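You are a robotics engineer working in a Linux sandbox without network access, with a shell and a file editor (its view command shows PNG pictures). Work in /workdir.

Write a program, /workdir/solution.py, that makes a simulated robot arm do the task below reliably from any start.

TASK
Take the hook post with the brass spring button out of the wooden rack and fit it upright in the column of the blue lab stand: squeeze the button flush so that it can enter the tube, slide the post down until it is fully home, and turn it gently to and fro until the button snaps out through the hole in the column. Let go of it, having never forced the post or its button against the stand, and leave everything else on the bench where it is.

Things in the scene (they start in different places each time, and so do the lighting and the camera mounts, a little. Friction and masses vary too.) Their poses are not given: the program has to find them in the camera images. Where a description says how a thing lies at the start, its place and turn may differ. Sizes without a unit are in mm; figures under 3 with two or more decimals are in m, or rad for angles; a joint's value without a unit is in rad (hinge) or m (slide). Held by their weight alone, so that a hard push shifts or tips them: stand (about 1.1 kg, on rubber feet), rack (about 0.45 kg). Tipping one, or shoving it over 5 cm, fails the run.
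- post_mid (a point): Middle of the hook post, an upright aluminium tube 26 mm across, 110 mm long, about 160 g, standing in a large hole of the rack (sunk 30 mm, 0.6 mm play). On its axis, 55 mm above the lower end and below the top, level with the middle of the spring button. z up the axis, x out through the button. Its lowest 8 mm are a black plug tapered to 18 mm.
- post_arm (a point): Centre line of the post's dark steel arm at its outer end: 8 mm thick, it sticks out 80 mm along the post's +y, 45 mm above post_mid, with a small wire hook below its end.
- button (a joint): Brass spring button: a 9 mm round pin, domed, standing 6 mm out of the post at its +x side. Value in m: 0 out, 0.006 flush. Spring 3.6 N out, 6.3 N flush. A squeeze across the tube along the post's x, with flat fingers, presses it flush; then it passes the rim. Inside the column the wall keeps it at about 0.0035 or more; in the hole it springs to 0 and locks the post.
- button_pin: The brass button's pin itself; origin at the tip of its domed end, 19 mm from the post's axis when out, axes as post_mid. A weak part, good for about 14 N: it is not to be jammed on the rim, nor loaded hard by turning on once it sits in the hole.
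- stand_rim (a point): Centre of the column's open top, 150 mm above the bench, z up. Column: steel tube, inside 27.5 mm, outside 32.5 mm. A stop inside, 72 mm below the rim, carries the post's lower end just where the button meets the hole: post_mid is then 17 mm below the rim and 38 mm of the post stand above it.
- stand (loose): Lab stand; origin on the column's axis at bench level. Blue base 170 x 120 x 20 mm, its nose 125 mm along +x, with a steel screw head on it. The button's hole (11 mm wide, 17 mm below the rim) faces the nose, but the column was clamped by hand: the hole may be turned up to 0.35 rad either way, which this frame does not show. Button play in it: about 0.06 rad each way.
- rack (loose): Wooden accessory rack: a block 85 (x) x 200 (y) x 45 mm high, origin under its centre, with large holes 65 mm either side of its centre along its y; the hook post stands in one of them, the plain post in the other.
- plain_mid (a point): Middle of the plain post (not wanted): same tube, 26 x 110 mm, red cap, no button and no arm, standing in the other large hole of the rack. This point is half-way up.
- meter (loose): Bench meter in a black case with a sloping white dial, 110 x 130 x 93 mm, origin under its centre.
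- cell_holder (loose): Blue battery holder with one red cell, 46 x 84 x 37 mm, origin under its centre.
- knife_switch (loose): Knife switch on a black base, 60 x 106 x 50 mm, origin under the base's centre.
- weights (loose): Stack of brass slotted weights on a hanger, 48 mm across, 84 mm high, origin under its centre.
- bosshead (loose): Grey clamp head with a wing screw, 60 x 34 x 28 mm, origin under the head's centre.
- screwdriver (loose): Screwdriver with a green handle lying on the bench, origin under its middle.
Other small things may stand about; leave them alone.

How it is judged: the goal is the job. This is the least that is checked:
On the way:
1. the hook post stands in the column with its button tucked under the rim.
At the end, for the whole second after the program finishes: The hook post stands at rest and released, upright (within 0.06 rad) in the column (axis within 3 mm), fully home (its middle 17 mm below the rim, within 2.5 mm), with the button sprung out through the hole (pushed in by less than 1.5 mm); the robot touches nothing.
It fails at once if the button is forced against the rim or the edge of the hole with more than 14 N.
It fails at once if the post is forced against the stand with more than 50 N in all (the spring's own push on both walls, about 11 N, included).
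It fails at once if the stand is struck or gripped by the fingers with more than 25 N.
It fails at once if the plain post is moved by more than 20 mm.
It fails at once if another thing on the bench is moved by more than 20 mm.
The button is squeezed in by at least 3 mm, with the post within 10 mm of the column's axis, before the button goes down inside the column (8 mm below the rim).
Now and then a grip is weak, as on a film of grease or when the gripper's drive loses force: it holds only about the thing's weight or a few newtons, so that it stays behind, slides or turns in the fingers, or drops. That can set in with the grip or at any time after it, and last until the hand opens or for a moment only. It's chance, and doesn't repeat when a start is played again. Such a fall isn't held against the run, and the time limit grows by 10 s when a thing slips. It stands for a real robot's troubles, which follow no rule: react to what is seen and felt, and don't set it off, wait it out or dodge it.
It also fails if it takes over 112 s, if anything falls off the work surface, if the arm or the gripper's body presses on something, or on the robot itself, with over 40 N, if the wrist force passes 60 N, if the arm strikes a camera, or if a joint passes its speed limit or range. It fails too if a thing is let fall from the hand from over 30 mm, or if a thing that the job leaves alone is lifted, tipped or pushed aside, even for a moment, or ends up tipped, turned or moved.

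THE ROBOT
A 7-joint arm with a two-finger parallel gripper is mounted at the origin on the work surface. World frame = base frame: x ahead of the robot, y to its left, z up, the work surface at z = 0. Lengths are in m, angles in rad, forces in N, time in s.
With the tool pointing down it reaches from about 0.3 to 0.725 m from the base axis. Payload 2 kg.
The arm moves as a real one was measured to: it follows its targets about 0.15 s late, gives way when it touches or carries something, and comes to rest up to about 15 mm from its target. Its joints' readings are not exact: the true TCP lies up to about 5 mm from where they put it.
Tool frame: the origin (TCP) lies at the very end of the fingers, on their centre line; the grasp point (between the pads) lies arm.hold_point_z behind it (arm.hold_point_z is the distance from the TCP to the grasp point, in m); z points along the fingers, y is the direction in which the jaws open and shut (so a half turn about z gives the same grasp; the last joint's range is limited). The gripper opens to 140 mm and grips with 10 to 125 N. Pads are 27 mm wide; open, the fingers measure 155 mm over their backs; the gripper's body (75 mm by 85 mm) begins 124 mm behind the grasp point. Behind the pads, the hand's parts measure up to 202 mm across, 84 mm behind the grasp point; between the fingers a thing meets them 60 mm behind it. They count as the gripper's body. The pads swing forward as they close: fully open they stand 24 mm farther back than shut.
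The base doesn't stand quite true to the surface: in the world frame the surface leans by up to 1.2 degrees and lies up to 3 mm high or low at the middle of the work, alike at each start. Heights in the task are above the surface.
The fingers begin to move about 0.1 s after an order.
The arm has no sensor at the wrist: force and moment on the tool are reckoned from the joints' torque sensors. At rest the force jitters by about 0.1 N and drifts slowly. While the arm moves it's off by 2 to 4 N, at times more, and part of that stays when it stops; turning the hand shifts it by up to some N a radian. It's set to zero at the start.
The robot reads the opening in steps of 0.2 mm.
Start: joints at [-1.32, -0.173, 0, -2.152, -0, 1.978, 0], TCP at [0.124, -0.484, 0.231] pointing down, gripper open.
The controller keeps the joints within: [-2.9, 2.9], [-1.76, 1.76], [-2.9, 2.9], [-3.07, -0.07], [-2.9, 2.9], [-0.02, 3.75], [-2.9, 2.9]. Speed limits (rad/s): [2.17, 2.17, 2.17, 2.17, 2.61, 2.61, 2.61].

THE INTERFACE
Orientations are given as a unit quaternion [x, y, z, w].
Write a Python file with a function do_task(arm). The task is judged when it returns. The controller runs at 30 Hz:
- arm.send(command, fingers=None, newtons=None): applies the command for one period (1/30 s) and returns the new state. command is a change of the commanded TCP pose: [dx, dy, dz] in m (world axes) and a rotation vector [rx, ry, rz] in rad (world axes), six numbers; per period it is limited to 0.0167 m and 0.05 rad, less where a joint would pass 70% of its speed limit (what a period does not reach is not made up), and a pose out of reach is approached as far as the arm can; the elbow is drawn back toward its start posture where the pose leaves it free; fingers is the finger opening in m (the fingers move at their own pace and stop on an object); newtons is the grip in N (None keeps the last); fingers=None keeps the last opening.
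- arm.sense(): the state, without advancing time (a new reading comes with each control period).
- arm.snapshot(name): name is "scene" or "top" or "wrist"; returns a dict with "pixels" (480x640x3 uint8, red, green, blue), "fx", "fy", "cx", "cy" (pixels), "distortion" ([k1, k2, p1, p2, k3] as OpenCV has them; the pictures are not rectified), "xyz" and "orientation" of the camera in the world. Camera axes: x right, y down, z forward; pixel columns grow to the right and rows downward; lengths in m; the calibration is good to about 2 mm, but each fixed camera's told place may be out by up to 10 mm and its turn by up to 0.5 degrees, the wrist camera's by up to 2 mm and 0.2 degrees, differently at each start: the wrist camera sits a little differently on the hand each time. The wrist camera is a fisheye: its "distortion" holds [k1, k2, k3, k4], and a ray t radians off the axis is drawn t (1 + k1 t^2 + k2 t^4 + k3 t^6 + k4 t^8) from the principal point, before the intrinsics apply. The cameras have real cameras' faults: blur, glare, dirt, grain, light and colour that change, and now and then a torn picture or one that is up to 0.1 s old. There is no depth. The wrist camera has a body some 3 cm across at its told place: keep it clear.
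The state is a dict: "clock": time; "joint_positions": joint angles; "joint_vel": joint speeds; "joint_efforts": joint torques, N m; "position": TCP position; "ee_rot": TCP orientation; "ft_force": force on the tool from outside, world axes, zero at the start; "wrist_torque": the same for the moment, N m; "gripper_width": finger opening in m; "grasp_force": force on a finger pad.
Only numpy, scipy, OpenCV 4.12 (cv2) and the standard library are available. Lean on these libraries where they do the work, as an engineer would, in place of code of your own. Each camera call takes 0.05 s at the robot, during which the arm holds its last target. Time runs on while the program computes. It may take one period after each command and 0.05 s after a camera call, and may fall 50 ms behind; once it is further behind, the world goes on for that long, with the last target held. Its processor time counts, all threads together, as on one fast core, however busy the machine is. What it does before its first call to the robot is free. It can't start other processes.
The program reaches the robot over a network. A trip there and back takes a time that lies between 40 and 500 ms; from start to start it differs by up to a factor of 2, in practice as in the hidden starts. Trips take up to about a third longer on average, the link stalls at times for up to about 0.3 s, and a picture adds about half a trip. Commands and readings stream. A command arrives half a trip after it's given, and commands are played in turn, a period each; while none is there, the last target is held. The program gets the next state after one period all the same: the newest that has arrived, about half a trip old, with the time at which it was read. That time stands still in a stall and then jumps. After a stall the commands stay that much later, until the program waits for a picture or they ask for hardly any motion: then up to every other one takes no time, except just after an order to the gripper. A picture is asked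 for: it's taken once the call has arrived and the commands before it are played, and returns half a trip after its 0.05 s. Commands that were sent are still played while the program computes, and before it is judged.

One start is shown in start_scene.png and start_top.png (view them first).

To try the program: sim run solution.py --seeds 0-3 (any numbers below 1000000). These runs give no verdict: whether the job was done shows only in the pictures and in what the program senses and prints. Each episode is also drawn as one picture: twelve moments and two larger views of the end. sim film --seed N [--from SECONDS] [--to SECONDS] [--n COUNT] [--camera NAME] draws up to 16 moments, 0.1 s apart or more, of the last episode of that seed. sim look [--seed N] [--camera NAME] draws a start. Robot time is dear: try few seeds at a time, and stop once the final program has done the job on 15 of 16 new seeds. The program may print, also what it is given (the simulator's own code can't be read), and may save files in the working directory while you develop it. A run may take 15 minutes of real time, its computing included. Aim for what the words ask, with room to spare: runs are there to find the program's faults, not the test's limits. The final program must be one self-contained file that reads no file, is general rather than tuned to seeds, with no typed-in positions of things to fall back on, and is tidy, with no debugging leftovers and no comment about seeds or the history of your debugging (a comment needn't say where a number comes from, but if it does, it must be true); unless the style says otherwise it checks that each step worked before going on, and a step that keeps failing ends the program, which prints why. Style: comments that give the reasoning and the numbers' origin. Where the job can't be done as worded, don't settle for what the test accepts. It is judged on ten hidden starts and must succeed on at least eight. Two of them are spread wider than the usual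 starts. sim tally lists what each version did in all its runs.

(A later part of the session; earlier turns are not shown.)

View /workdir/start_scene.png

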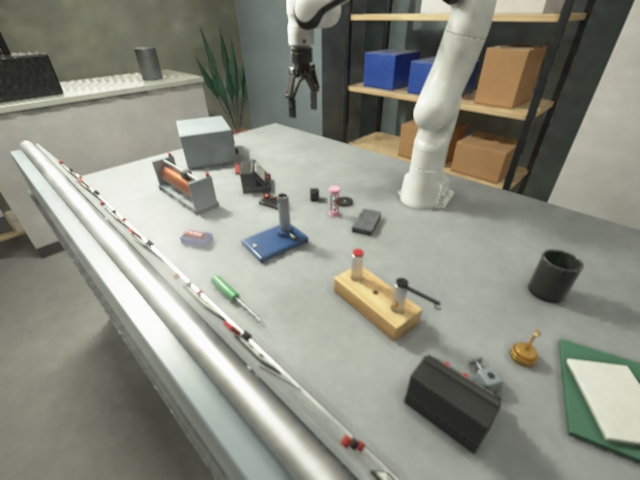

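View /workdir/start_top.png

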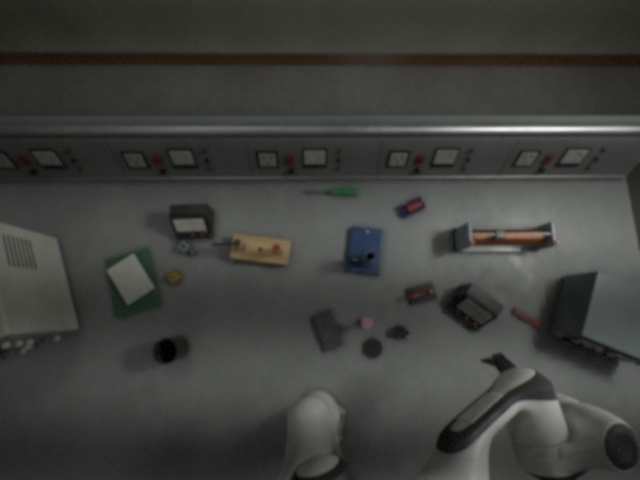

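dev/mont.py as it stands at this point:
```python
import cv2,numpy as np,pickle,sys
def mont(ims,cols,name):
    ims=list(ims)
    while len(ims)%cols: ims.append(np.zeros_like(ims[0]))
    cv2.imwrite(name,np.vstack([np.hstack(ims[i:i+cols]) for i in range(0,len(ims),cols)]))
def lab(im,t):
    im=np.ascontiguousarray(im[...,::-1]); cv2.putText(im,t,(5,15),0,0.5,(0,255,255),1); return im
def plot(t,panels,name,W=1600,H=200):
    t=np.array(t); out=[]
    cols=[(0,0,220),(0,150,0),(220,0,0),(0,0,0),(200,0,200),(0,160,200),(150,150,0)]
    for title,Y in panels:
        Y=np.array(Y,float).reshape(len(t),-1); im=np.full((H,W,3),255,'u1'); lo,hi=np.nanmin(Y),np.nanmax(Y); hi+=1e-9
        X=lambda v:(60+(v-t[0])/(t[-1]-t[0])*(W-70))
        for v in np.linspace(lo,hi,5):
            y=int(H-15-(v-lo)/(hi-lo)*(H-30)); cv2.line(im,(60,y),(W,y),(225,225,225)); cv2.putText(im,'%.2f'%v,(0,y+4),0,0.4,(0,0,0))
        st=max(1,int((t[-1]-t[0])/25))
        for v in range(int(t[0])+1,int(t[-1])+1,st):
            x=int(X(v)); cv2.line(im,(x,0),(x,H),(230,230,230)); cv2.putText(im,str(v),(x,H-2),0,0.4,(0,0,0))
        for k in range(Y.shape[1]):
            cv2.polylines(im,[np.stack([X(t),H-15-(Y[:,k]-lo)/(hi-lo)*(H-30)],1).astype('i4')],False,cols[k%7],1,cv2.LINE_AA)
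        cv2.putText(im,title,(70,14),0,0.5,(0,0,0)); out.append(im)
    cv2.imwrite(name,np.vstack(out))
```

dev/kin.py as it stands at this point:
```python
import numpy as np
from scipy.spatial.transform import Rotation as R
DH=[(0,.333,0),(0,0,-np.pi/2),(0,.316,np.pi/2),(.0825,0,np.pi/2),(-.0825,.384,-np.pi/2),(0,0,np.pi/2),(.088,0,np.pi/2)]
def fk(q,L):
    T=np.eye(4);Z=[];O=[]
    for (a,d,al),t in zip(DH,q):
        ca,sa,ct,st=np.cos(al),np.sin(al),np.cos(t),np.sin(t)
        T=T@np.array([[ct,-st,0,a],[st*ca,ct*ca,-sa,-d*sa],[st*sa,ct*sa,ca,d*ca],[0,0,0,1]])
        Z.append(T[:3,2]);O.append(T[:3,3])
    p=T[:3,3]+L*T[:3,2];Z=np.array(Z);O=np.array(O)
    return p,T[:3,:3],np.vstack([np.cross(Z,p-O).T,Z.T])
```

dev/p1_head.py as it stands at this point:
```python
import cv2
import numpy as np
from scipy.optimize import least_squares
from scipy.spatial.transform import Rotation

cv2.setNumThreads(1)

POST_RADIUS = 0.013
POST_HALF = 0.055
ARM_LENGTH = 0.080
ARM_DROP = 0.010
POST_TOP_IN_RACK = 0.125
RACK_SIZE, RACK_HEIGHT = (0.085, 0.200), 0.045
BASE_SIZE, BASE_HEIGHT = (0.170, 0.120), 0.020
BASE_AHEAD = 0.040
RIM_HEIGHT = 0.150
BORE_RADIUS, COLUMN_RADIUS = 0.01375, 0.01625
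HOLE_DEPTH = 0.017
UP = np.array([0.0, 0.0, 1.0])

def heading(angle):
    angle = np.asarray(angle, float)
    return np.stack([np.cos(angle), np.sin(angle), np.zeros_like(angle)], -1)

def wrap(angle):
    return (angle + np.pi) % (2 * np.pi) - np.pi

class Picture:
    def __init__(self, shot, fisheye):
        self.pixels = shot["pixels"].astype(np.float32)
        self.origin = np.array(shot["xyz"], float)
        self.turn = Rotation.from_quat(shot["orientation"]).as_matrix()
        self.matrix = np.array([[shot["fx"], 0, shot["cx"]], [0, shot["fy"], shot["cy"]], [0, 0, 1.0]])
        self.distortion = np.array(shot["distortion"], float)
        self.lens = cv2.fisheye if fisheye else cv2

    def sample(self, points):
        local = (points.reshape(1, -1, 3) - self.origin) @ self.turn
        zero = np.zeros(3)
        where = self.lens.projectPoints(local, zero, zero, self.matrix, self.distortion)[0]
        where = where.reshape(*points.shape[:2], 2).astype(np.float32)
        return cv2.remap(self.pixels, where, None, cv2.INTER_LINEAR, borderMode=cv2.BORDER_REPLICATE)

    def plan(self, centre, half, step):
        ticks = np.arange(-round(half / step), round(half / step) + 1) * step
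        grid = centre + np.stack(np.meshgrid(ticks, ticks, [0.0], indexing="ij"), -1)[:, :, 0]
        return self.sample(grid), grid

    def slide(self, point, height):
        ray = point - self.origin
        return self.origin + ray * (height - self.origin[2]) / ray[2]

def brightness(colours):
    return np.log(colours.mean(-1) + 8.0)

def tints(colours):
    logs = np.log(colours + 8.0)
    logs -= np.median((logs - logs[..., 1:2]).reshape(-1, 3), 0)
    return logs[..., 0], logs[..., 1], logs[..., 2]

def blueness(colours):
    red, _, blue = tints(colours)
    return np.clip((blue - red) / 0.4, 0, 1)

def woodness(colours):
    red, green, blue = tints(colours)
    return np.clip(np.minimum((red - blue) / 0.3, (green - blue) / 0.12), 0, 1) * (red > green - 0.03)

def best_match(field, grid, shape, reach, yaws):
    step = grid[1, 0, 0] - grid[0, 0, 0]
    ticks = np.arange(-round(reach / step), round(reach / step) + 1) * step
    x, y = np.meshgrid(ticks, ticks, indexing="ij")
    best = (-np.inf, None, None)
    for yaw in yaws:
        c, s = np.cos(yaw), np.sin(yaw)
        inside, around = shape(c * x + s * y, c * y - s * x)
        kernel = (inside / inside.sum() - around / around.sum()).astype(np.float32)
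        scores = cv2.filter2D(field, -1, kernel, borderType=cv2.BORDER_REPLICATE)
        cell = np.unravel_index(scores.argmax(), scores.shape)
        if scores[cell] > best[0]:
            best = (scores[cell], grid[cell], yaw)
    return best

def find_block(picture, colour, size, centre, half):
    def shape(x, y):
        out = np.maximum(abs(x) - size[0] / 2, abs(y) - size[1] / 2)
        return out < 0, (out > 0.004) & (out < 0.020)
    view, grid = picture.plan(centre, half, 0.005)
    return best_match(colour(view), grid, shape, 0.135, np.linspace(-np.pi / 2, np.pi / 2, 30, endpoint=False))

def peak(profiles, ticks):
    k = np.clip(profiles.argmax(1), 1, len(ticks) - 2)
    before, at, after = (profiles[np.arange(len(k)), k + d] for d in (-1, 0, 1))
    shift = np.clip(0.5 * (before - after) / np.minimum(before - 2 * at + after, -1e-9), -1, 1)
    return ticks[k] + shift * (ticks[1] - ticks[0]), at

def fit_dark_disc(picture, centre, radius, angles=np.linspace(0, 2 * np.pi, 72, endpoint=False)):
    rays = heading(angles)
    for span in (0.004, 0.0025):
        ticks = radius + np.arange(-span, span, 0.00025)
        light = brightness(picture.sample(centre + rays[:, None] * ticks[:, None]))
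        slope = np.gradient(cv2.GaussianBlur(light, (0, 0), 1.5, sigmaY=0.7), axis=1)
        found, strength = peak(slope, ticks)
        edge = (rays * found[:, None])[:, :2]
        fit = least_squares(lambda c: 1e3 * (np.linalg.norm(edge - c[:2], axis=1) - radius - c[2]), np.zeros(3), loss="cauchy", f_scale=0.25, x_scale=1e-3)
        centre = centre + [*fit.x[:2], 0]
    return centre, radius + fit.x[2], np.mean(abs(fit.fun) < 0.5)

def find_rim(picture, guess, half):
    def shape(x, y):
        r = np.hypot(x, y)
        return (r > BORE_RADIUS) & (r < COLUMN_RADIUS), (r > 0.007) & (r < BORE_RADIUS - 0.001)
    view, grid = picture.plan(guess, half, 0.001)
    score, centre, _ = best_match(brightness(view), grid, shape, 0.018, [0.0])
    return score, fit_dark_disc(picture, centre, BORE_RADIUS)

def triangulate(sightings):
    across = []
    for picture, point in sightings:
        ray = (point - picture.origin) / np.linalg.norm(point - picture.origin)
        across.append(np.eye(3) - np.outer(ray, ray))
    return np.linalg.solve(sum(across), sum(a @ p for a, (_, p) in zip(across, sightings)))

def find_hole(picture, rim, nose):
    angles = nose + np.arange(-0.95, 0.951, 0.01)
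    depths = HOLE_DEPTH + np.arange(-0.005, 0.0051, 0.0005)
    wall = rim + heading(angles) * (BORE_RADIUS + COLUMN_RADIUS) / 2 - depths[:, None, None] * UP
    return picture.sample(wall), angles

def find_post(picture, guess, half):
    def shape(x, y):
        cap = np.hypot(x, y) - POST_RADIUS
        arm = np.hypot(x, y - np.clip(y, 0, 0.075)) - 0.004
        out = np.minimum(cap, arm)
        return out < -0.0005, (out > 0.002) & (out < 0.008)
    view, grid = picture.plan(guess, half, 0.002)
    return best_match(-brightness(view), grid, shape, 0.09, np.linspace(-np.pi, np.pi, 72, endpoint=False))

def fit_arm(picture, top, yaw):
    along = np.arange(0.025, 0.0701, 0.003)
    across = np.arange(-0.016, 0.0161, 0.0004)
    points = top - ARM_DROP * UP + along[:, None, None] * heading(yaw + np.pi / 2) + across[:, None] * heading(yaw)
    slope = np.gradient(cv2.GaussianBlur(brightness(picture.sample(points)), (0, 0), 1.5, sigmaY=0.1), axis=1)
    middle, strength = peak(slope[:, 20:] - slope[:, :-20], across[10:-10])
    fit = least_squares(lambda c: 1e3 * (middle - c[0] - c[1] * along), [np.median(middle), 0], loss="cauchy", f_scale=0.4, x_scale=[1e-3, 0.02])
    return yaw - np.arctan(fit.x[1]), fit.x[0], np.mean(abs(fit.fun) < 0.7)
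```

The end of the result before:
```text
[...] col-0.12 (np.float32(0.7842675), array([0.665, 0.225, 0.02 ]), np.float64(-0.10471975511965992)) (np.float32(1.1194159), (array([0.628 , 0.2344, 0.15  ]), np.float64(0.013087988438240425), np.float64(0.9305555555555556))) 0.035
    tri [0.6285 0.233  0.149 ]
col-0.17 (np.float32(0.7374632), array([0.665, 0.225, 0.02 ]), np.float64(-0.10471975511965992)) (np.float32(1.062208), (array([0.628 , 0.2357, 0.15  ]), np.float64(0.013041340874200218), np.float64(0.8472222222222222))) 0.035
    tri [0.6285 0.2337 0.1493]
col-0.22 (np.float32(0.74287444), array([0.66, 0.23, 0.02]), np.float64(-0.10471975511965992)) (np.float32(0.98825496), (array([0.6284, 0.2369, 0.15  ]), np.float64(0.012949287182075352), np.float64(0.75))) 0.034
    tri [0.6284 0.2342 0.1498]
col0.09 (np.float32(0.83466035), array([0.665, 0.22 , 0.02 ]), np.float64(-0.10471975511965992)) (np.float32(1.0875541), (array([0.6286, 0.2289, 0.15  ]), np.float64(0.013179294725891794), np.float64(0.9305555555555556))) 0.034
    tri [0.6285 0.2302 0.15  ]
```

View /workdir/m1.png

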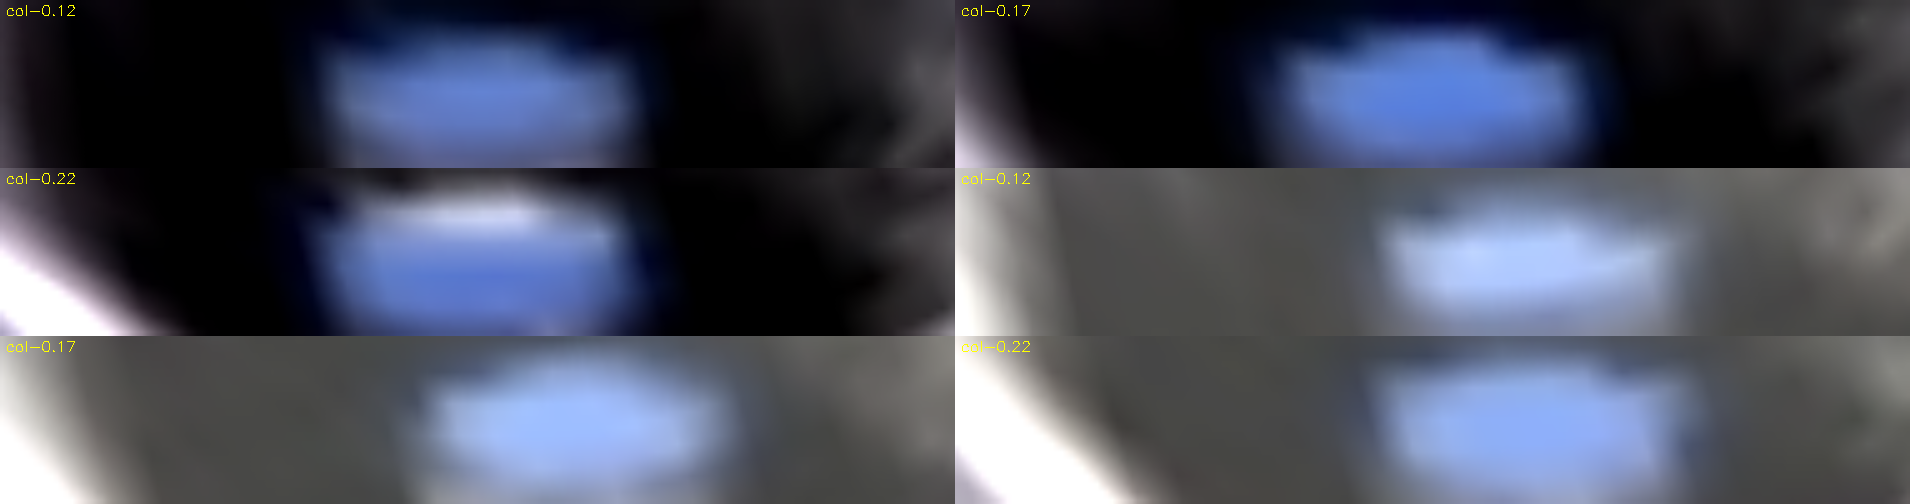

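```bash
cd /workdir; cat > dev/ba.py <<'EOF'
import sys,glob,time; sys.path.insert(0,'dev')
from mont import *
from p1_head import *
from kin import fk
np.set_printoptions(precision=4,suppress=True,linewidth=150)
R=Rotation
obs=[];pts=[]
for si,f in enumerate(sorted(glob.glob('data/ex*'))):
  log,sn=pickle.load(open(f,'rb'))
  top=Picture(sn[0][2],False)
  st=find_block(top,blueness,BASE_SIZE,np.array([.55,0,BASE_HEIGHT]),.45)
  g=st[1]-BASE_AHEAD*heading(st[2]); g[2]=.15; k=len(pts); pts.append(g)
  if si==0: pts.append(np.array([.523,.158,.125]))
  for tag,n,s,state in sn[3:]:
    if n!='wrist': continue
    p=Picture(s,True)
    if tag[:3] in('col','sta','f0.') or tag=='rack_y0': c=find_rim(p,g,.04)[1][0]; kk=k
    elif si==0: c=fit_dark_disc(p,pts[1],.013)[0]; kk=1
    else: continue
    d=(c-p.origin)@p.turn; r=R.from_quat(state['ee_rot'])
    obs.append((si,kk,state['joint_positions'],r.inv().apply(p.origin-state['position']),r.inv().as_matrix()@p.turn,d/np.linalg.norm(d),tag))
def res(x,show=False):
    dq=x[:7]; cam=x[7:25].reshape(3,6); P=x[25:].reshape(-1,3); r=[]
    for si,k,q,t,M,d,tag in obs:
        p,T,_=fk(q+dq,0.350866); o=p+T@(t+cam[si,:3]); v=(P[k]-o)@(T@M@R.from_rotvec(cam[si,3:]).as_matrix()); r.append((v/np.linalg.norm(v)-d)/0.001)
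        if show: print(si,tag,r[-1].round(1))
    return np.r_[np.ravel(r),dq/np.array([.005]*6+[.03]),(cam/np.array([.001]*3+[.002]*3)).ravel()]
s=least_squares(res,np.r_[np.zeros(25),np.ravel(pts)],x_scale=1e-3,loss='soft_l1'); res(s.x,True); print(s.x[:7]); print(s.x[7:].reshape(-1,3))
EOF
python3 dev/ba.py
```

```text
0 rack_hi [ 0.  -0.4 -0.1]
0 rack_lo [-0.8 -0.4 -0. ]
0 rack_lo2 [ 0.3  0.3 -0. ]
0 rack_lo3 [-0.2  1.1  0.5]
0 rack_y0 [ 0.1 -0.1  0.1]
0 rack_ym [-0.9  0.5 -0.1]
0 stand_hi [ 0.3 -0.3 -0. ]
0 stand_lo [-0.3 -0.2  0. ]
0 stand_lo2 [-0.6  0.4 -0.1]
0 stand_lo3 [ 0.1 -0.3 -0.1]
0 stand_y0 [-0.1 -0.2 -0. ]
0 stand_ym [ 0.6  0.6 -0.1]
0 f0.060 [ 0.3 -0.3 -0. ]
0 f0.040 [ 0.2 -0.2 -0. ]
0 f0.026 [ 0.3 -0.2 -0. ]
0 f0.000 [ 0.6 -0.2 -0. ]
1 col0.00 [ 0.1 -0.5 -0.1]
1 col-0.12 [0.  0.1 0. ]
1 col-0.17 [ 0.1 -0.1  0.1]
1 col-0.22 [-0.1  0.2 -0.1]
1 col0.09 [-0.1  0.3  0.1]
2 col0.00 [ 0.9 -0.3 -0. ]
2 col-0.12 [ 0.4 -0.1  0.2]
2 col-0.17 [-0.2  0.  -0.1]
2 col-0.22 [-0.4  0.3 -0.3]
2 col0.09 [-0.7  0.1  0.2]
[-0.      0.0004 -0.0011  0.      0.0167 -0.0035  0.0122]
[[-0.0012  0.0022 -0.0001]
 [ 0.0021  0.0007  0.001 ]
 [-0.      0.      0.0001]
 [ 0.     -0.0002 -0.0002]
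 [ 0.     -0.     -0.    ]
 [-0.0001 -0.0012 -0.0006]
 [ 0.5745 -0.1053  0.15  ]
 [ 0.5206  0.1597  0.1203]
 [ 0.6093 -0.1873  0.1503]
 [ 0.6242  0.2344  0.1467]]
```

```bash
cd /workdir; cat >> dev/p1_head.py <<'EOF'

def fit_base(picture, foot, nose):
    (length, width), ticks = BASE_SIZE, np.arange(-0.012, 0.012, 0.0005)
    run = np.linspace(-0.4, 0.4, 15)
    sides = [(np.c_[BASE_AHEAD + run * length, np.full(15, s * width / 2)], (0, s)) for s in (-1, 1)]
    sides += [(np.c_[np.full(15, BASE_AHEAD + s * length / 2), run * width], (s, 0)) for s in (-1, 1)]
    outline = np.vstack([points for points, _ in sides])
    normals = np.repeat([normal for _, normal in sides], 15, axis=0)
    for _ in range(2):
        axes = heading([nose, nose + np.pi / 2])
        red, _, blue = tints(picture.sample(foot + (outline[:, None] + normals[:, None] * ticks[:, None]) @ axes))
        out, _ = peak(-np.gradient(cv2.GaussianBlur(blue - red, (0, 0), 2.0, sigmaY=0.1), axis=1), ticks)
        effect = np.c_[normals, outline[:, 0] * normals[:, 1] - outline[:, 1] * normals[:, 0], (outline * normals).sum(1)]
        fit = least_squares(lambda c: 1e3 * (effect @ c - out), np.zeros(4), loss="cauchy", f_scale=0.7, x_scale=[1e-3, 1e-3, 0.01, 0.01])
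        foot, nose = foot + fit.x[:2] @ axes, nose + fit.x[2]
    return foot, nose, fit.x[3], np.mean(abs(fit.fun) < 1.5)
EOF
cat > dev/t2.py <<'EOF'
import sys,glob,time; sys.path.insert(0,'dev')
from mont import *
from p1_head import *
np.set_printoptions(precision=4,suppress=True,linewidth=150)
for f in sorted(glob.glob('data/ex*')):
  log,sn=pickle.load(open(f,'rb')); print(f)
  top=Picture(sn[0][2],False); t0=time.process_time()
  st=find_block(top,blueness,BASE_SIZE,np.array([.55,0,BASE_HEIGHT]),.45)
  for tag,n,s,state in sn[3:]:
    if n!='wrist': continue
    p=Picture(s,True); t0=time.process_time()
    if tag[:3] in('col','sta','f0.'):
        b=find_block(p,blueness,BASE_SIZE,st[1],.25)
        g=b[1]-BASE_AHEAD*heading(b[2]); fb=fit_base(p,g,b[2]); g[2]=RIM_HEIGHT
        r=find_rim(p,g,.06)[1][0]; print(tag,fb[0],np.array(fb[1:]),'lean',(r-fb[0])/.13,'cam',(p.origin-r))
  if 'ex2' in f: print('bench',min((x[0]['position'] for x in log),key=lambda p:p[2]))
EOF
python3 dev/t2.py
```

```text
data/ex1_0.pkl
stand_hi [ 0.5717 -0.1143  0.02  ] [ 0.098  -0.0196  0.8167] lean [0.0115 0.0342 1.    ] cam [ 0.0225 -0.0703  0.3414]
stand_lo [ 0.5717 -0.1122  0.02  ] [ 0.0999 -0.0215  0.8167] lean [0.0097 0.0336 1.    ] cam [ 0.0267 -0.0732  0.2508]
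stand_lo2 [ 0.57   -0.1142  0.02  ] [ 0.094  -0.0107  0.6833] lean [0.0076 0.0443 1.    ] cam [ 0.0238 -0.1414  0.2511]
stand_lo3 [ 0.5742 -0.111   0.02  ] [ 0.1008 -0.0197  0.7667] lean [0.0066 0.0235 1.    ] cam [ 0.029  -0.0023  0.2492]
stand_y0 [ 0.5743 -0.1126  0.02  ] [ 0.0984 -0.0239  0.85  ] lean [0.0209 0.0293 1.    ] cam [-0.0251 -0.0157  0.2498]
stand_ym [ 0.5746 -0.1129  0.02  ] [ 0.1016 -0.0248  0.7833] lean [0.0193 0.0098 1.    ] cam [-0.0116  0.0825  0.2508]
f0.060 [ 0.5737 -0.1141  0.02  ] [ 0.0968 -0.0203  0.85  ] lean [0.0284 0.0293 1.    ] cam [-0.0711 -0.0103  0.3371]
f0.040 [ 0.5737 -0.1139  0.02  ] [ 0.0941 -0.0213  0.7667] lean [0.0285 0.0281 1.    ] cam [-0.0711 -0.0103  0.3371]
f0.026 [ 0.5737 -0.1142  0.02  ] [ 0.098  -0.0196  0.8   ] lean [0.0281 0.0302 1.    ] cam [-0.0711 -0.0103  0.3371]
f0.000 [ 0.5739 -0.114   0.02  ] [ 0.0947 -0.018   0.7833] lean [0.0271 0.0278 1.    ] cam [-0.0711 -0.0102  0.3371]
data/ex2_320.pkl
col0.00 [ 0.6087 -0.1942  0.02  ] [-0.1388 -0.0202  0.8333] lean [0.0192 0.0254 1.    ] cam [-0.0123 -0.0067  0.252 ]
col-0.12 [ 0.6069 -0.1918  0.02  ] [-0.136 -0.017  0.95 ] lean [0.0393 0.0249 1.    ] cam [-0.1293 -0.0094  0.2517]
col-0.17 [ 0.6057 -0.1906  0.02  ] [-0.1328 -0.0131  0.9333] lean [0.0501 0.0233 1.    ] cam [-0.1789 -0.0105  0.2513]
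col-0.22 [ 0.6035 -0.1898  0.02  ] [-0.1365 -0.0176  0.7833] lean [0.0665 0.0223 1.    ] cam [-0.2277 -0.0114  0.2513]
col0.09 [ 0.6099 -0.1965  0.02  ] [-0.1407 -0.0192  0.7167] lean [0.0042 0.0249 1.    ] cam [ 0.0836 -0.0063  0.2503]
bench [ 0.6079  0.0127 -0.0004]
data/ex2_688.pkl
col0.00 [0.627  0.2284 0.02  ] [-0.1422 -0.0256  0.9833] lean [0.0114 0.0232 1.    ] cam [-0.0104 -0.0227  0.2495]
col-0.12 [0.6245 0.2317 0.02  ] [-0.1393 -0.0213  0.9667] lean [0.0269 0.0206 1.    ] cam [-0.1268 -0.0245  0.2536]
col-0.17 [0.6234 0.2332 0.02  ] [-0.1385 -0.0173  0.9667] lean [0.0355 0.0193 1.    ] cam [-0.1764 -0.0256  0.2538]
col-0.22 [0.6222 0.2347 0.02  ] [-0.1295 -0.0104  0.8   ] lean [0.0482 0.0175 1.    ] cam [-0.227  -0.0273  0.2542]
col0.09 [0.6283 0.2258 0.02  ] [-0.1464 -0.0268  0.7833] lean [0.0027 0.0235 1.    ] cam [ 0.0769 -0.0193  0.2511]
bench [ 0.63    0.0241 -0.0008]
```

```bash
cd /workdir; python3 - <<'EOF'
s=open('dev/p1_head.py').read()
s=s.replace("(outline * normals).sum(1)]","np.ones(len(out))]").replace("x_scale=[1e-3, 1e-3, 0.01, 0.01]","x_scale=[1e-3, 1e-3, 0.01, 1e-3]")
s=s.replace('''    def __init__(self, shot, fisheye):
        self.pixels = shot["pixels"].astype(np.float32)
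        self.origin = np.array(shot["xyz"], float)
        self.turn = Rotation.from_quat(shot["orientation"]).as_matrix()
''','''    def __init__(self, shot, joints=None):
        fisheye = joints is not None
        self.joints = joints
        self.pixels = shot["pixels"].astype(np.float32)
        self.told = make_pose(shot["xyz"], Rotation.from_quat(shot["orientation"]))
        self.place(self.told)
''').replace('''    def sample(self''','''    def place(self, pose):
        self.origin, self.turn = pose[:3, 3], pose[:3, :3]

    def sample(self''')
a=s.index("def find_hole"); b=s.index("def find_post")
s=s[:a]+'''def find_hole(picture, rim, nose):
    angles = nose + np.arange(-1.0, 1.001, 0.01)
    depths = HOLE_DEPTH + np.arange(-0.0025, 0.0026, 0.0005)
    wall = rim + heading(angles) * (BORE_RADIUS + COLUMN_RADIUS) / 2 - depths[:, None, None] * UP
    light = cv2.GaussianBlur(np.sqrt(picture.sample(wall)[..., 2] + 4).mean(0)[None], (0, 0), 4.0, sigmaY=0.1)[0]
    slope = np.gradient(light)
    best = (0, nose)
    for half in range(26, 38):
        both = np.sqrt(np.maximum(slope[:-2 * half], 0) * np.maximum(-slope[2 * half:], 0))
        angle, strength = peak(both[None], angles[half:-half])
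        if strength[0] > best[0]:
            best = (strength[0], angle[0], half)
    return best

'''+s[b:]
s+='''

PERIOD = 1 / 30
LINKS = [(0, 0.333, 0), (0, 0, -1), (0, 0.316, 1), (0.0825, 0, 1), (-0.0825, 0.384, -1), (0, 0, 1), (0.088, 0, 1)]
FLANGE, TOOL = 0.107, 0.350866
JOINT_STIFFNESS = np.diag([40.0, 30, 50, 25, 35, 25, 10])
FLANGE_STIFFNESS = np.diag([750.0] * 3 + [15.0] * 3)
FRICTION = 0.85 * np.array([0.95, 1.25, 0.7, 0.95, 0.83, 0.95, 0.5])
STANDING_TORQUE = np.array([0.35, -1.15, 0.1, 0.25, -0.15, 0.19, 0.075])

class Failure(Exception):
    pass

def make_pose(position, rotation):
    pose = np.eye(4)
    pose[:3, :3], pose[:3, 3] = rotation.as_matrix(), position
    return pose

def difference(to, since):
    return np.r_[to[:3, 3] - since[:3, 3], Rotation.from_matrix(to[:3, :3] @ since[:3, :3].T).as_rotvec()]

def shifted(pose, twist):
    return make_pose(pose[:3, 3] + twist[:3], Rotation.from_rotvec(twist[3:]) * Rotation.from_matrix(pose[:3, :3]))

def hand_down(position, yaw):
    return make_pose(position, Rotation.from_euler("xz", [np.pi, yaw + np.pi / 2]))

def kinematics(joints):
    pose, frames = np.eye(4), []
    for (a, d, s), q in zip(LINKS, joints):
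        c, cq, sq = 1 - abs(s), np.cos(q), np.sin(q)
        pose = pose @ [[cq, -sq, 0, a], [sq * c, cq * c, -s, -d * s], [sq * s, cq * s, c, d * c], [0, 0, 0, 1]]
        frames.append(pose[:3, 2:].copy())
    axes, pivots = np.transpose(frames, (2, 0, 1))
    tcp, flange = (np.hstack([np.cross(axes, pivots[-1] + reach * axes[-1] - pivots), axes]).T for reach in (TOOL, FLANGE))
    pose[:3, 3] += TOOL * axes[-1]
    return pose, tcp, flange

ALL, ACROSS, NONE = np.ones(6), np.array([1.0, 1, 0, 1, 1, 1]), np.zeros(6)

class Robot:
    def __init__(self, arm):
        self.arm = arm
        self.joint_errors, self.level = np.zeros(7), np.eye(4)
        self.read(arm.sense())
        self.goal, self.sent = self.pose.copy(), self.pose.copy()
        self.trim, self.sliding = np.zeros(6), np.zeros(7)
        self.forces, self.heights = [], []
        self.delay = 0.4
        self.camera = None

    def read(self, state):
        self.state = state
        self.joints = np.array(state["joint_positions"])
        pose, self.jacobian, self.flange_jacobian = kinematics(self.joints + self.joint_errors)
        self.pose = self.level @ pose

    def correction(self, joints):
        return self.level @ kinematics(joints + self.joint_errors)[0] @ np.linalg.inv(kinematics(joints)[0])

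    def recalibrate(self, joint_errors, level):
        before = self.pose
        self.joint_errors, self.level = joint_errors, level
        self.read(self.state)
        self.goal = self.pose @ np.linalg.inv(before) @ self.goal

    def step(self, twist=NONE, hold=NONE, fingers=None, newtons=None):
        error = hold * difference(self.goal, self.pose)
        self.goal = shifted(self.goal, twist)
        band = np.array([0.0002] * 3 + [0.001] * 3)
        self.trim += 0.6 * PERIOD / self.delay * np.clip(error - np.clip(error, -band, band), -20 * band, 20 * band)
        wanted = np.linalg.pinv(self.jacobian) @ (twist * 10 + error)
        self.sliding += np.clip(np.clip(wanted / 0.0015, -1, 1) - self.sliding, -0.25, 0.25)
        stiffness = JOINT_STIFFNESS + self.flange_jacobian.T @ FLANGE_STIFFNESS @ self.flange_jacobian
        lead = np.linalg.solve(stiffness, FRICTION * self.sliding + STANDING_TORQUE) - self.joint_errors
        target = shifted(np.linalg.inv(self.level) @ self.goal, self.jacobian @ lead + self.trim)
        command = difference(target, self.sent)
        command /= max(1, np.linalg.norm(command[:3]) / 0.016, np.linalg.norm(command[3:]) / 0.048)
        self.sent = shifted(self.sent, command)
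        self.read(self.arm.send(command.tolist(), fingers=fingers, newtons=newtons))
        self.forces.append(np.array(self.state["ft_force"]))
        self.heights.append(self.pose[2, 3])

    def wait(self, seconds, hold=NONE):
        for _ in range(round(seconds / PERIOD)):
            self.step(hold=hold)

    def glide(self, pose, speed=0.3, hold=NONE):
        twist = difference(pose, self.goal)
        distance, angle = np.linalg.norm(twist[:3]), np.linalg.norm(twist[3:])
        seconds = max(1.5 * distance / speed, 1.5 * angle / 1.2, np.sqrt(6 * distance / 0.8), 0.3)
        share = np.linspace(0, 1, round(seconds / PERIOD) + 1)
        for part in np.diff(share ** 2 * (3 - 2 * share)):
            self.step(twist * part, hold)

    def settle(self, within=0.0007, hold=ALL, patience=2.5):
        self.wait(self.delay)
        for _ in range(round(patience / PERIOD)):
            error = hold * difference(self.goal, self.pose)
            if np.linalg.norm(error[:3]) < within and np.linalg.norm(error[3:]) < 8 * within and abs(np.array(self.state["joint_vel"])).max() < 0.01:
                break
            self.step(hold=hold)

    def move(self, pose, within=0.0007, speed=0.3):
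        self.glide(pose, speed)
        self.settle(within)

    def fingers(self, opening, newtons=None):
        self.step(fingers=opening, newtons=newtons)
        self.wait(self.delay)
        last, still = None, 0
        for _ in range(60):
            self.step()
            width = self.state["gripper_width"]
            still = still + 1 if last is not None and abs(width - last) < 0.0003 else 0
            last = width
            if still >= 5:
                break
        return width

    def look(self):
        self.wait(0.1)
        shot = self.arm.snapshot("wrist")
        self.read(self.arm.sense())
        picture = Picture(shot, self.joints)
        picture.place(self.correction(self.joints) @ picture.told)
        return picture

    def feel_down(self, lowest, newtons, speed):
        zero = np.median(self.forces[-8:], axis=0)
        start = len(self.forces)
        while self.goal[2, 3] > lowest:
            self.step(np.r_[-speed * PERIOD * UP, 0, 0, 0], ACROSS)
            push = np.mean(self.forces[-2:], axis=0) - zero
            stalled = self.heights[-5] - self.heights[-1] < speed * PERIOD and len(self.forces) - start > self.delay / PERIOD + 5
            if push[2] > newtons + 4 or (push[2] > newtons and stalled):
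                height = self.pose[2, 3]
                self.glide(shifted(self.goal, np.r_[(height - self.goal[2, 3]) * UP, 0, 0, 0]))
                return height
        return None

def calibrate(robot, sightings):
    rays = [(p - pic.origin) @ pic.turn / np.linalg.norm(p - pic.origin) for pic, p in sightings]
    mounts = [np.linalg.inv(kinematics(pic.joints)[0]) @ pic.told for pic, _ in sightings]
    def misfit(x):
        out = [x[3:] / 0.02]
        for (picture, _), ray, mount in zip(sightings, rays, mounts):
            camera = kinematics(picture.joints + np.r_[0, 0, 0, 0, x[3:]])[0] @ mount
            seen = (x[:3] - camera[:3, 3]) @ camera[:3, :3]
            out.append((seen / np.linalg.norm(seen) - ray) / 0.0006)
        return np.concatenate(out)
    fit = least_squares(misfit, np.r_[sightings[0][1], 0, 0, 0], x_scale=1e-3)
    return fit.x[:3], np.r_[0, 0, 0, 0, fit.x[3:]], fit.fun

def do_task(arm):
    np.set_printoptions(precision=4, suppress=True, linewidth=200)
    robot = Robot(arm)
    def say(*a): print("%.1f" % robot.state["clock"], *a, '| err', (difference(robot.goal, robot.pose)*1e3).round(1))
    arm.snapshot("top")
    t0 = arm.sense()["clock"]
    top = Picture(arm.snapshot("top")); shot = arm.snapshot("wrist")
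    trip = ((arm.sense()["clock"] - t0) / 2 - 0.05) / 1.5
    robot.delay = trip + 0.2
    mount = np.linalg.inv(robot.pose) @ np.r_[shot["xyz"], 1]
    def above(point, height, yaw):
        pose = hand_down([point[0], point[1], height], yaw)
        pose[:2, 3] -= (pose[:3, :3] @ mount[:3])[:2]
        return pose
    _, base, nose = find_block(top, blueness, BASE_SIZE, np.array([.55, 0, BASE_HEIGHT]), .45)
    _, rack, _ = find_block(top, woodness, RACK_SIZE, np.array([.55, 0, RACK_HEIGHT]), .45)
    say('trip', trip, base, nose, rack)
    robot.step(fingers=0.05, newtons=20)
    foot = base - BASE_AHEAD * heading(nose)
    robot.move(above(foot, 0.31, nose), 0.01, 0.4)
    high = robot.look()
    _, base, nose = find_block(high, blueness, BASE_SIZE, base, .2)
    foot, nose, _, q = fit_base(high, base - BASE_AHEAD * heading(nose), nose)
    r = find_rim(high, foot + 0.13 * UP, 0.04); rim = r[1][0]; say('high', foot, nose, q, r)
    S = [(high, rim)]
    robot.move(above(rim, 0.18, nose), 0.005)
    low = robot.look(); r = find_rim(low, rim, 0.03); S.append((low, r[1][0])); say('low', r)
    robot.move(above(rim - 0.16 * heading(nose), 0.18, nose), 0.005)
    back = robot.look(); r = find_rim(back, rim, 0.03); S.append((back, r[1][0])); say('back', r)
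    rim, errors, res = calibrate(robot, S); say('cal', rim, errors, res.round(1))
    robot.recalibrate(errors, np.eye(4))
    low.place(robot.correction(low.joints) @ low.told)
    foot[2] = rim[2] - 0.13
    foot, nose, _, q = fit_base(low, foot, nose)
    axis = (rim - foot) / np.linalg.norm(rim - foot); say('axis', axis, nose, q)
    turn = Rotation.align_vectors([UP], [axis])[0]
    level = make_pose([rim[0], rim[1], RIM_HEIGHT] - turn.apply(rim), turn); rim[2] = RIM_HEIGHT
    robot.recalibrate(errors, level)
    back.place(robot.correction(back.joints) @ back.told)
    h = find_hole(back, back.slide(fit_dark_disc(back, rim, BORE_RADIUS)[0], RIM_HEIGHT), nose); hole = h[1]; say('hole', h)
    robot.move(above(rim - 0.16 * heading(hole), 0.18, nose), 0.005)
    back = robot.look(); c = fit_dark_disc(back, rim, BORE_RADIUS); h = find_hole(back, c[0], hole); hole = h[1]; say('hole2', c, h)

    robot.move(above(rack, 0.19, 0), 0.005)
    pic = robot.look()
    sc, cap, yaw = find_post(pic, np.r_[rack[:2], POST_TOP_IN_RACK], 0.11)
    d = fit_dark_disc(pic, cap, POST_RADIUS); cap = d[0]; a = fit_arm(pic, cap, yaw); yaw = a[0]; say('post', sc, d, a)
    robot.step(fingers=0.0, newtons=20)
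    robot.move(above(cap, 0.17, yaw), 0.003)
    pic = robot.look()
    d = fit_dark_disc(pic, cap, POST_RADIUS); cap = d[0]; a = fit_arm(pic, cap, yaw); yaw = a[0]; say('post2', d, a)
    robot.move(hand_down(cap + 0.012 * UP, yaw), 0.002)
    z = robot.feel_down(0.10, 2.5, 0.01); say('touch', z)
    cap = pic.slide(cap, z)
    robot.move(hand_down(cap + 0.008 * UP, yaw), 0.002)
    robot.fingers(0.05)
    pic = robot.look(); say('open', fit_dark_disc(pic, cap, POST_RADIUS), fit_arm(pic, cap, yaw))
    robot.glide(hand_down(cap - (POST_HALF - 0.0005) * UP, yaw), 0.06, ACROSS); robot.settle(0.0005)
    pic = robot.look(); say('around', fit_dark_disc(pic, cap, POST_RADIUS), fit_arm(pic, cap, yaw))
    w = robot.fingers(0.0, 40); say('grip', w, robot.state['grasp_force'])
    def inhand():
        pic = robot.look(); c = robot.pose[:3, 3] - POST_HALF * robot.pose[:3, 2]
        d = fit_dark_disc(pic, c, POST_RADIUS); say('inhand', (d[0] - c) @ robot.pose[:3, :3], d[1:], fit_arm(pic, c, np.arctan2(robot.pose[1, 1], robot.pose[0, 1])), robot.state['gripper_width'])
    inhand()
    robot.glide(shifted(robot.goal, np.r_[0.04 * UP, 0, 0, 0]), 0.06, ACROSS)
    robot.glide(shifted(robot.goal, np.r_[0.125 * UP, 0, 0, 0]))
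    robot.move(hand_down(rim + 0.075 * UP, hole))
    inhand()
    robot.glide(hand_down(rim + 0.062 * UP, hole), 0.05, ACROSS); robot.settle()
    inhand()
    z = robot.feel_down(0.13, 4, 0.012); say('rim', z)
    inhand()
    robot.fingers(0.05)
    robot.look()
    robot.move(hand_down(rim + 0.07 * UP, hole), 0.002, 0.1)
    robot.look()
    robot.fingers(0.0, 20)
    z = robot.feel_down(0.16, 8, 0.01); say('home', z)
    robot.move(hand_down(rim + 0.05 * UP, hole), 0.002, 0.1)
    robot.fingers(0.07)
    robot.look()
    robot.move(above(rim + 0.02 * heading(hole), 0.20, hole), 0.003)
    robot.look()
'''
open('solution.py','w').write(s)
EOF
cat > dev/wrap.py <<'EOF'

import pickle as _pk, os as _os, time as _tm
_do = do_task
class _Spy:
    def __init__(s, arm): s.a=arm; s.log=[]; s.snaps=[]; s.hold_point_z=arm.hold_point_z; s.robot=None
    def sense(s): return s.a.sense()
    def send(s, c, fingers=None, newtons=None):
        st=s.a.send(c, fingers=fingers, newtons=newtons); r=s.robot
        s.log.append((dict(st), r.goal.copy(), r.pose.copy(), r.trim.copy(), r.sliding.copy())); return st
    def snapshot(s, n):
        x=s.a.snapshot(n); r=s.robot; s.snaps.append((n, dict(x), dict(s.a.sense()), None if r is None else (r.joint_errors.copy(), r.level.copy(), r.goal.copy()))); return x
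_init = Robot.__init__
def _i(self, arm):
    arm.robot=self; _init(self, arm)
Robot.__init__=_i
def do_task(arm):
    spy=_Spy(arm)
    try: _do(spy)
    finally:
        name='r%s_%04d'%('TAG', int(abs(spy.snaps[0][1]['xyz'][1])*1e7)%10000)
        _pk.dump((spy.log, spy.snaps), open('/workdir/data/%s.pkl'%name,'wb')); print('saved',name)
EOF
cat > dev/run.sh <<'EOF'
cd /workdir; (cat solution.py; [ -n "$3" ] && cat $3; sed "s/TAG/$1/" dev/wrap.py) > dev/logged.py; sim run dev/logged.py --seeds $2
EOF
bash dev/run.sh a 0
```

```text
seed 0: ran (67.0 s, 0.33 s of it while the program computed)
  peaks (forces smoothed over 0.04 s; joint_speed as a share of its limit): {'wrist_N': 44.28, 'joint_speed': 0.32}
  printed:
    0.0 trip 0.1472 [ 0.615 -0.1    0.02 ] 0.1047197551196597 [0.53  0.22  0.045] | err [0. 0. 0. 0. 0. 0.]
    7.8 high [ 0.5732 -0.1128  0.02  ] 0.09781202075536588 0.75 (np.float32(1.4106386), (array([ 0.5758, -0.1108,  0.15  ]), np.float64(0.012761178974113947), np.float64(0.7777777777777778))) | err [ 0.4 -1.3 -0.1  0.7 -0.9 -2.4]
    11.4 low (np.float32(1.5675896), (array([ 0.5752, -0.1072,  0.15  ]), np.float64(0.013207318388735092), np.float64(0.8055555555555556))) | err [ 0.2 -0.7 -0.3  0.6  0.3 -1.7]
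    14.0 back (np.float32(1.5177356), (array([ 0.5761, -0.1044,  0.15  ]), np.float64(0.012755461483899415), np.float64(0.9166666666666666))) | err [-2.9 -0.   1.2 -0.5  5.7  0.7]
    14.0 cal [ 0.5717 -0.1024  0.1499] [ 0.      0.      0.      0.      0.0175 -0.0071  0.0084] [ 0.9 -0.4  0.4  0.   0.   0.  -0.  -0.  -0.  -0.  -0.  -0. ] | err [-2.9 -0.   1.2 -0.5  5.7  0.7]
    14.0 axis [ 0.0275 -0.0016  0.9996] 0.08159611579381686 0.7333333333333333 | err [-2.9 -0.   1.2 -0.4  5.7  0.8]
    14.0 hole (np.float32(0.3442039), np.float64(-0.16171230408943366), 31) | err [-2.9 -0.   1.1 -0.5  5.7  0.8]
    15.3 hole2 (array([ 0.5716, -0.1021,  0.15  ]), np.float64(0.012900639062111174), np.float64(0.875)) (np.float32(0.34493634), np.float64(-0.18507752094066723), 31) | err [-2.7 -0.1  0.   3.  11.  -6.5]
    20.1 post 0.642667 (array([0.5185, 0.1628, 0.125 ]), np.float64(0.012526485711433529), np.float64(0.8472222222222222)) (np.float64(0.25325130355525044), np.float64(-3.1886218565566246e-05), np.float64(1.0)) | err [ 0.8 -1.  -0.2  1.1 -1.9 -2.2]
    22.5 post2 (array([0.5179, 0.1611, 0.125 ]), np.float64(0.012305924965183436), np.float64(0.8472222222222222)) (np.float64(0.2550541699129029), np.float64(0.00011534202393886561), np.float64(1.0)) | err [-0.8 -0.8  0.  -1.2  2.8 -6. ]
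    26.0 touch 0.12384813088635177 | err [-1.  -0.2  0.  -1.1  3.4 -0.6]
    28.4 open (array([0.5182, 0.1597, 0.1238]), np.float64(0.012552556674036685), np.float64(0.8194444444444444)) (np.float64(0.2529187326332063), np.float64(-0.0001491279114235282), np.float64(1.0)) | err [ 1.1 -0.   0.2 -0.9 -1.5 -0.8]
    33.2 around (array([0.5189, 0.1588, 0.1238]), np.float64(0.012951391385097485), np.float64(0.7222222222222222)) (np.float64(0.25383174536892716), np.float64(4.289634957426437e-07), np.float64(0.875)) | err [-0.5 -0.1 -0.   0.6  1.  -1.2]
    33.8 grip 0.024675 39.84681858413751 | err [-1.4 -0.5 -1.1 -0.2  3.6 -1.3]
    34.1 inhand [-0.0027 -0.003  -0.    ] (np.float64(0.012875605134402798), np.float64(0.6527777777777778)) (np.float64(0.2880326453503127), np.float64(-0.0013031232455352187), np.float64(0.5)) 0.028525 | err [-1.3 -0.4 -1.  -0.2  3.5 -1.3]
    40.7 inhand [-0.0019 -0.0014 -0.    ] (np.float64(0.012587437350605876), np.float64(0.6527777777777778)) (np.float64(-0.21594248273619684), np.float64(-0.0016391562036836447), np.float64(0.5625)) 0.024675 | err [ 0.4 -0.7  0.2 -1.8 -1.1  4.1]
    44.4 inhand [-0.0042 -0.0014 -0.    ] (np.float64(0.012442590089856192), np.float64(0.5972222222222222)) (np.float64(-0.2049493900452477), np.float64(-0.0010404335329679314), np.float64(0.5)) 0.024675 | err [ 0.   0.6 -0.1 -1.1 -0.1  1.9]
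    49.7 rim 0.15941010489715293 | err [-1.6 -0.2  0.3 -0.2  4.8 -0.5]
    50.1 inhand [-0.0033 -0.0015 -0.    ] (np.float64(0.012629575612720684), np.float64(0.5972222222222222)) (np.float64(-0.20356373978182912), np.float64(-0.001063621503140663), np.float64(0.5)) 0.024675 | err [-1.7 -0.2 -0.5 -0.2  5.7 -0.5]
    57.3 home 0.20936175239150043 | err [-0.3  0.4  0.2  1.4  2.8 -0.8]
    saved ra_0450
seed 0 drawn, picture: /workdir/pics/film_4_0.png
1 run
```

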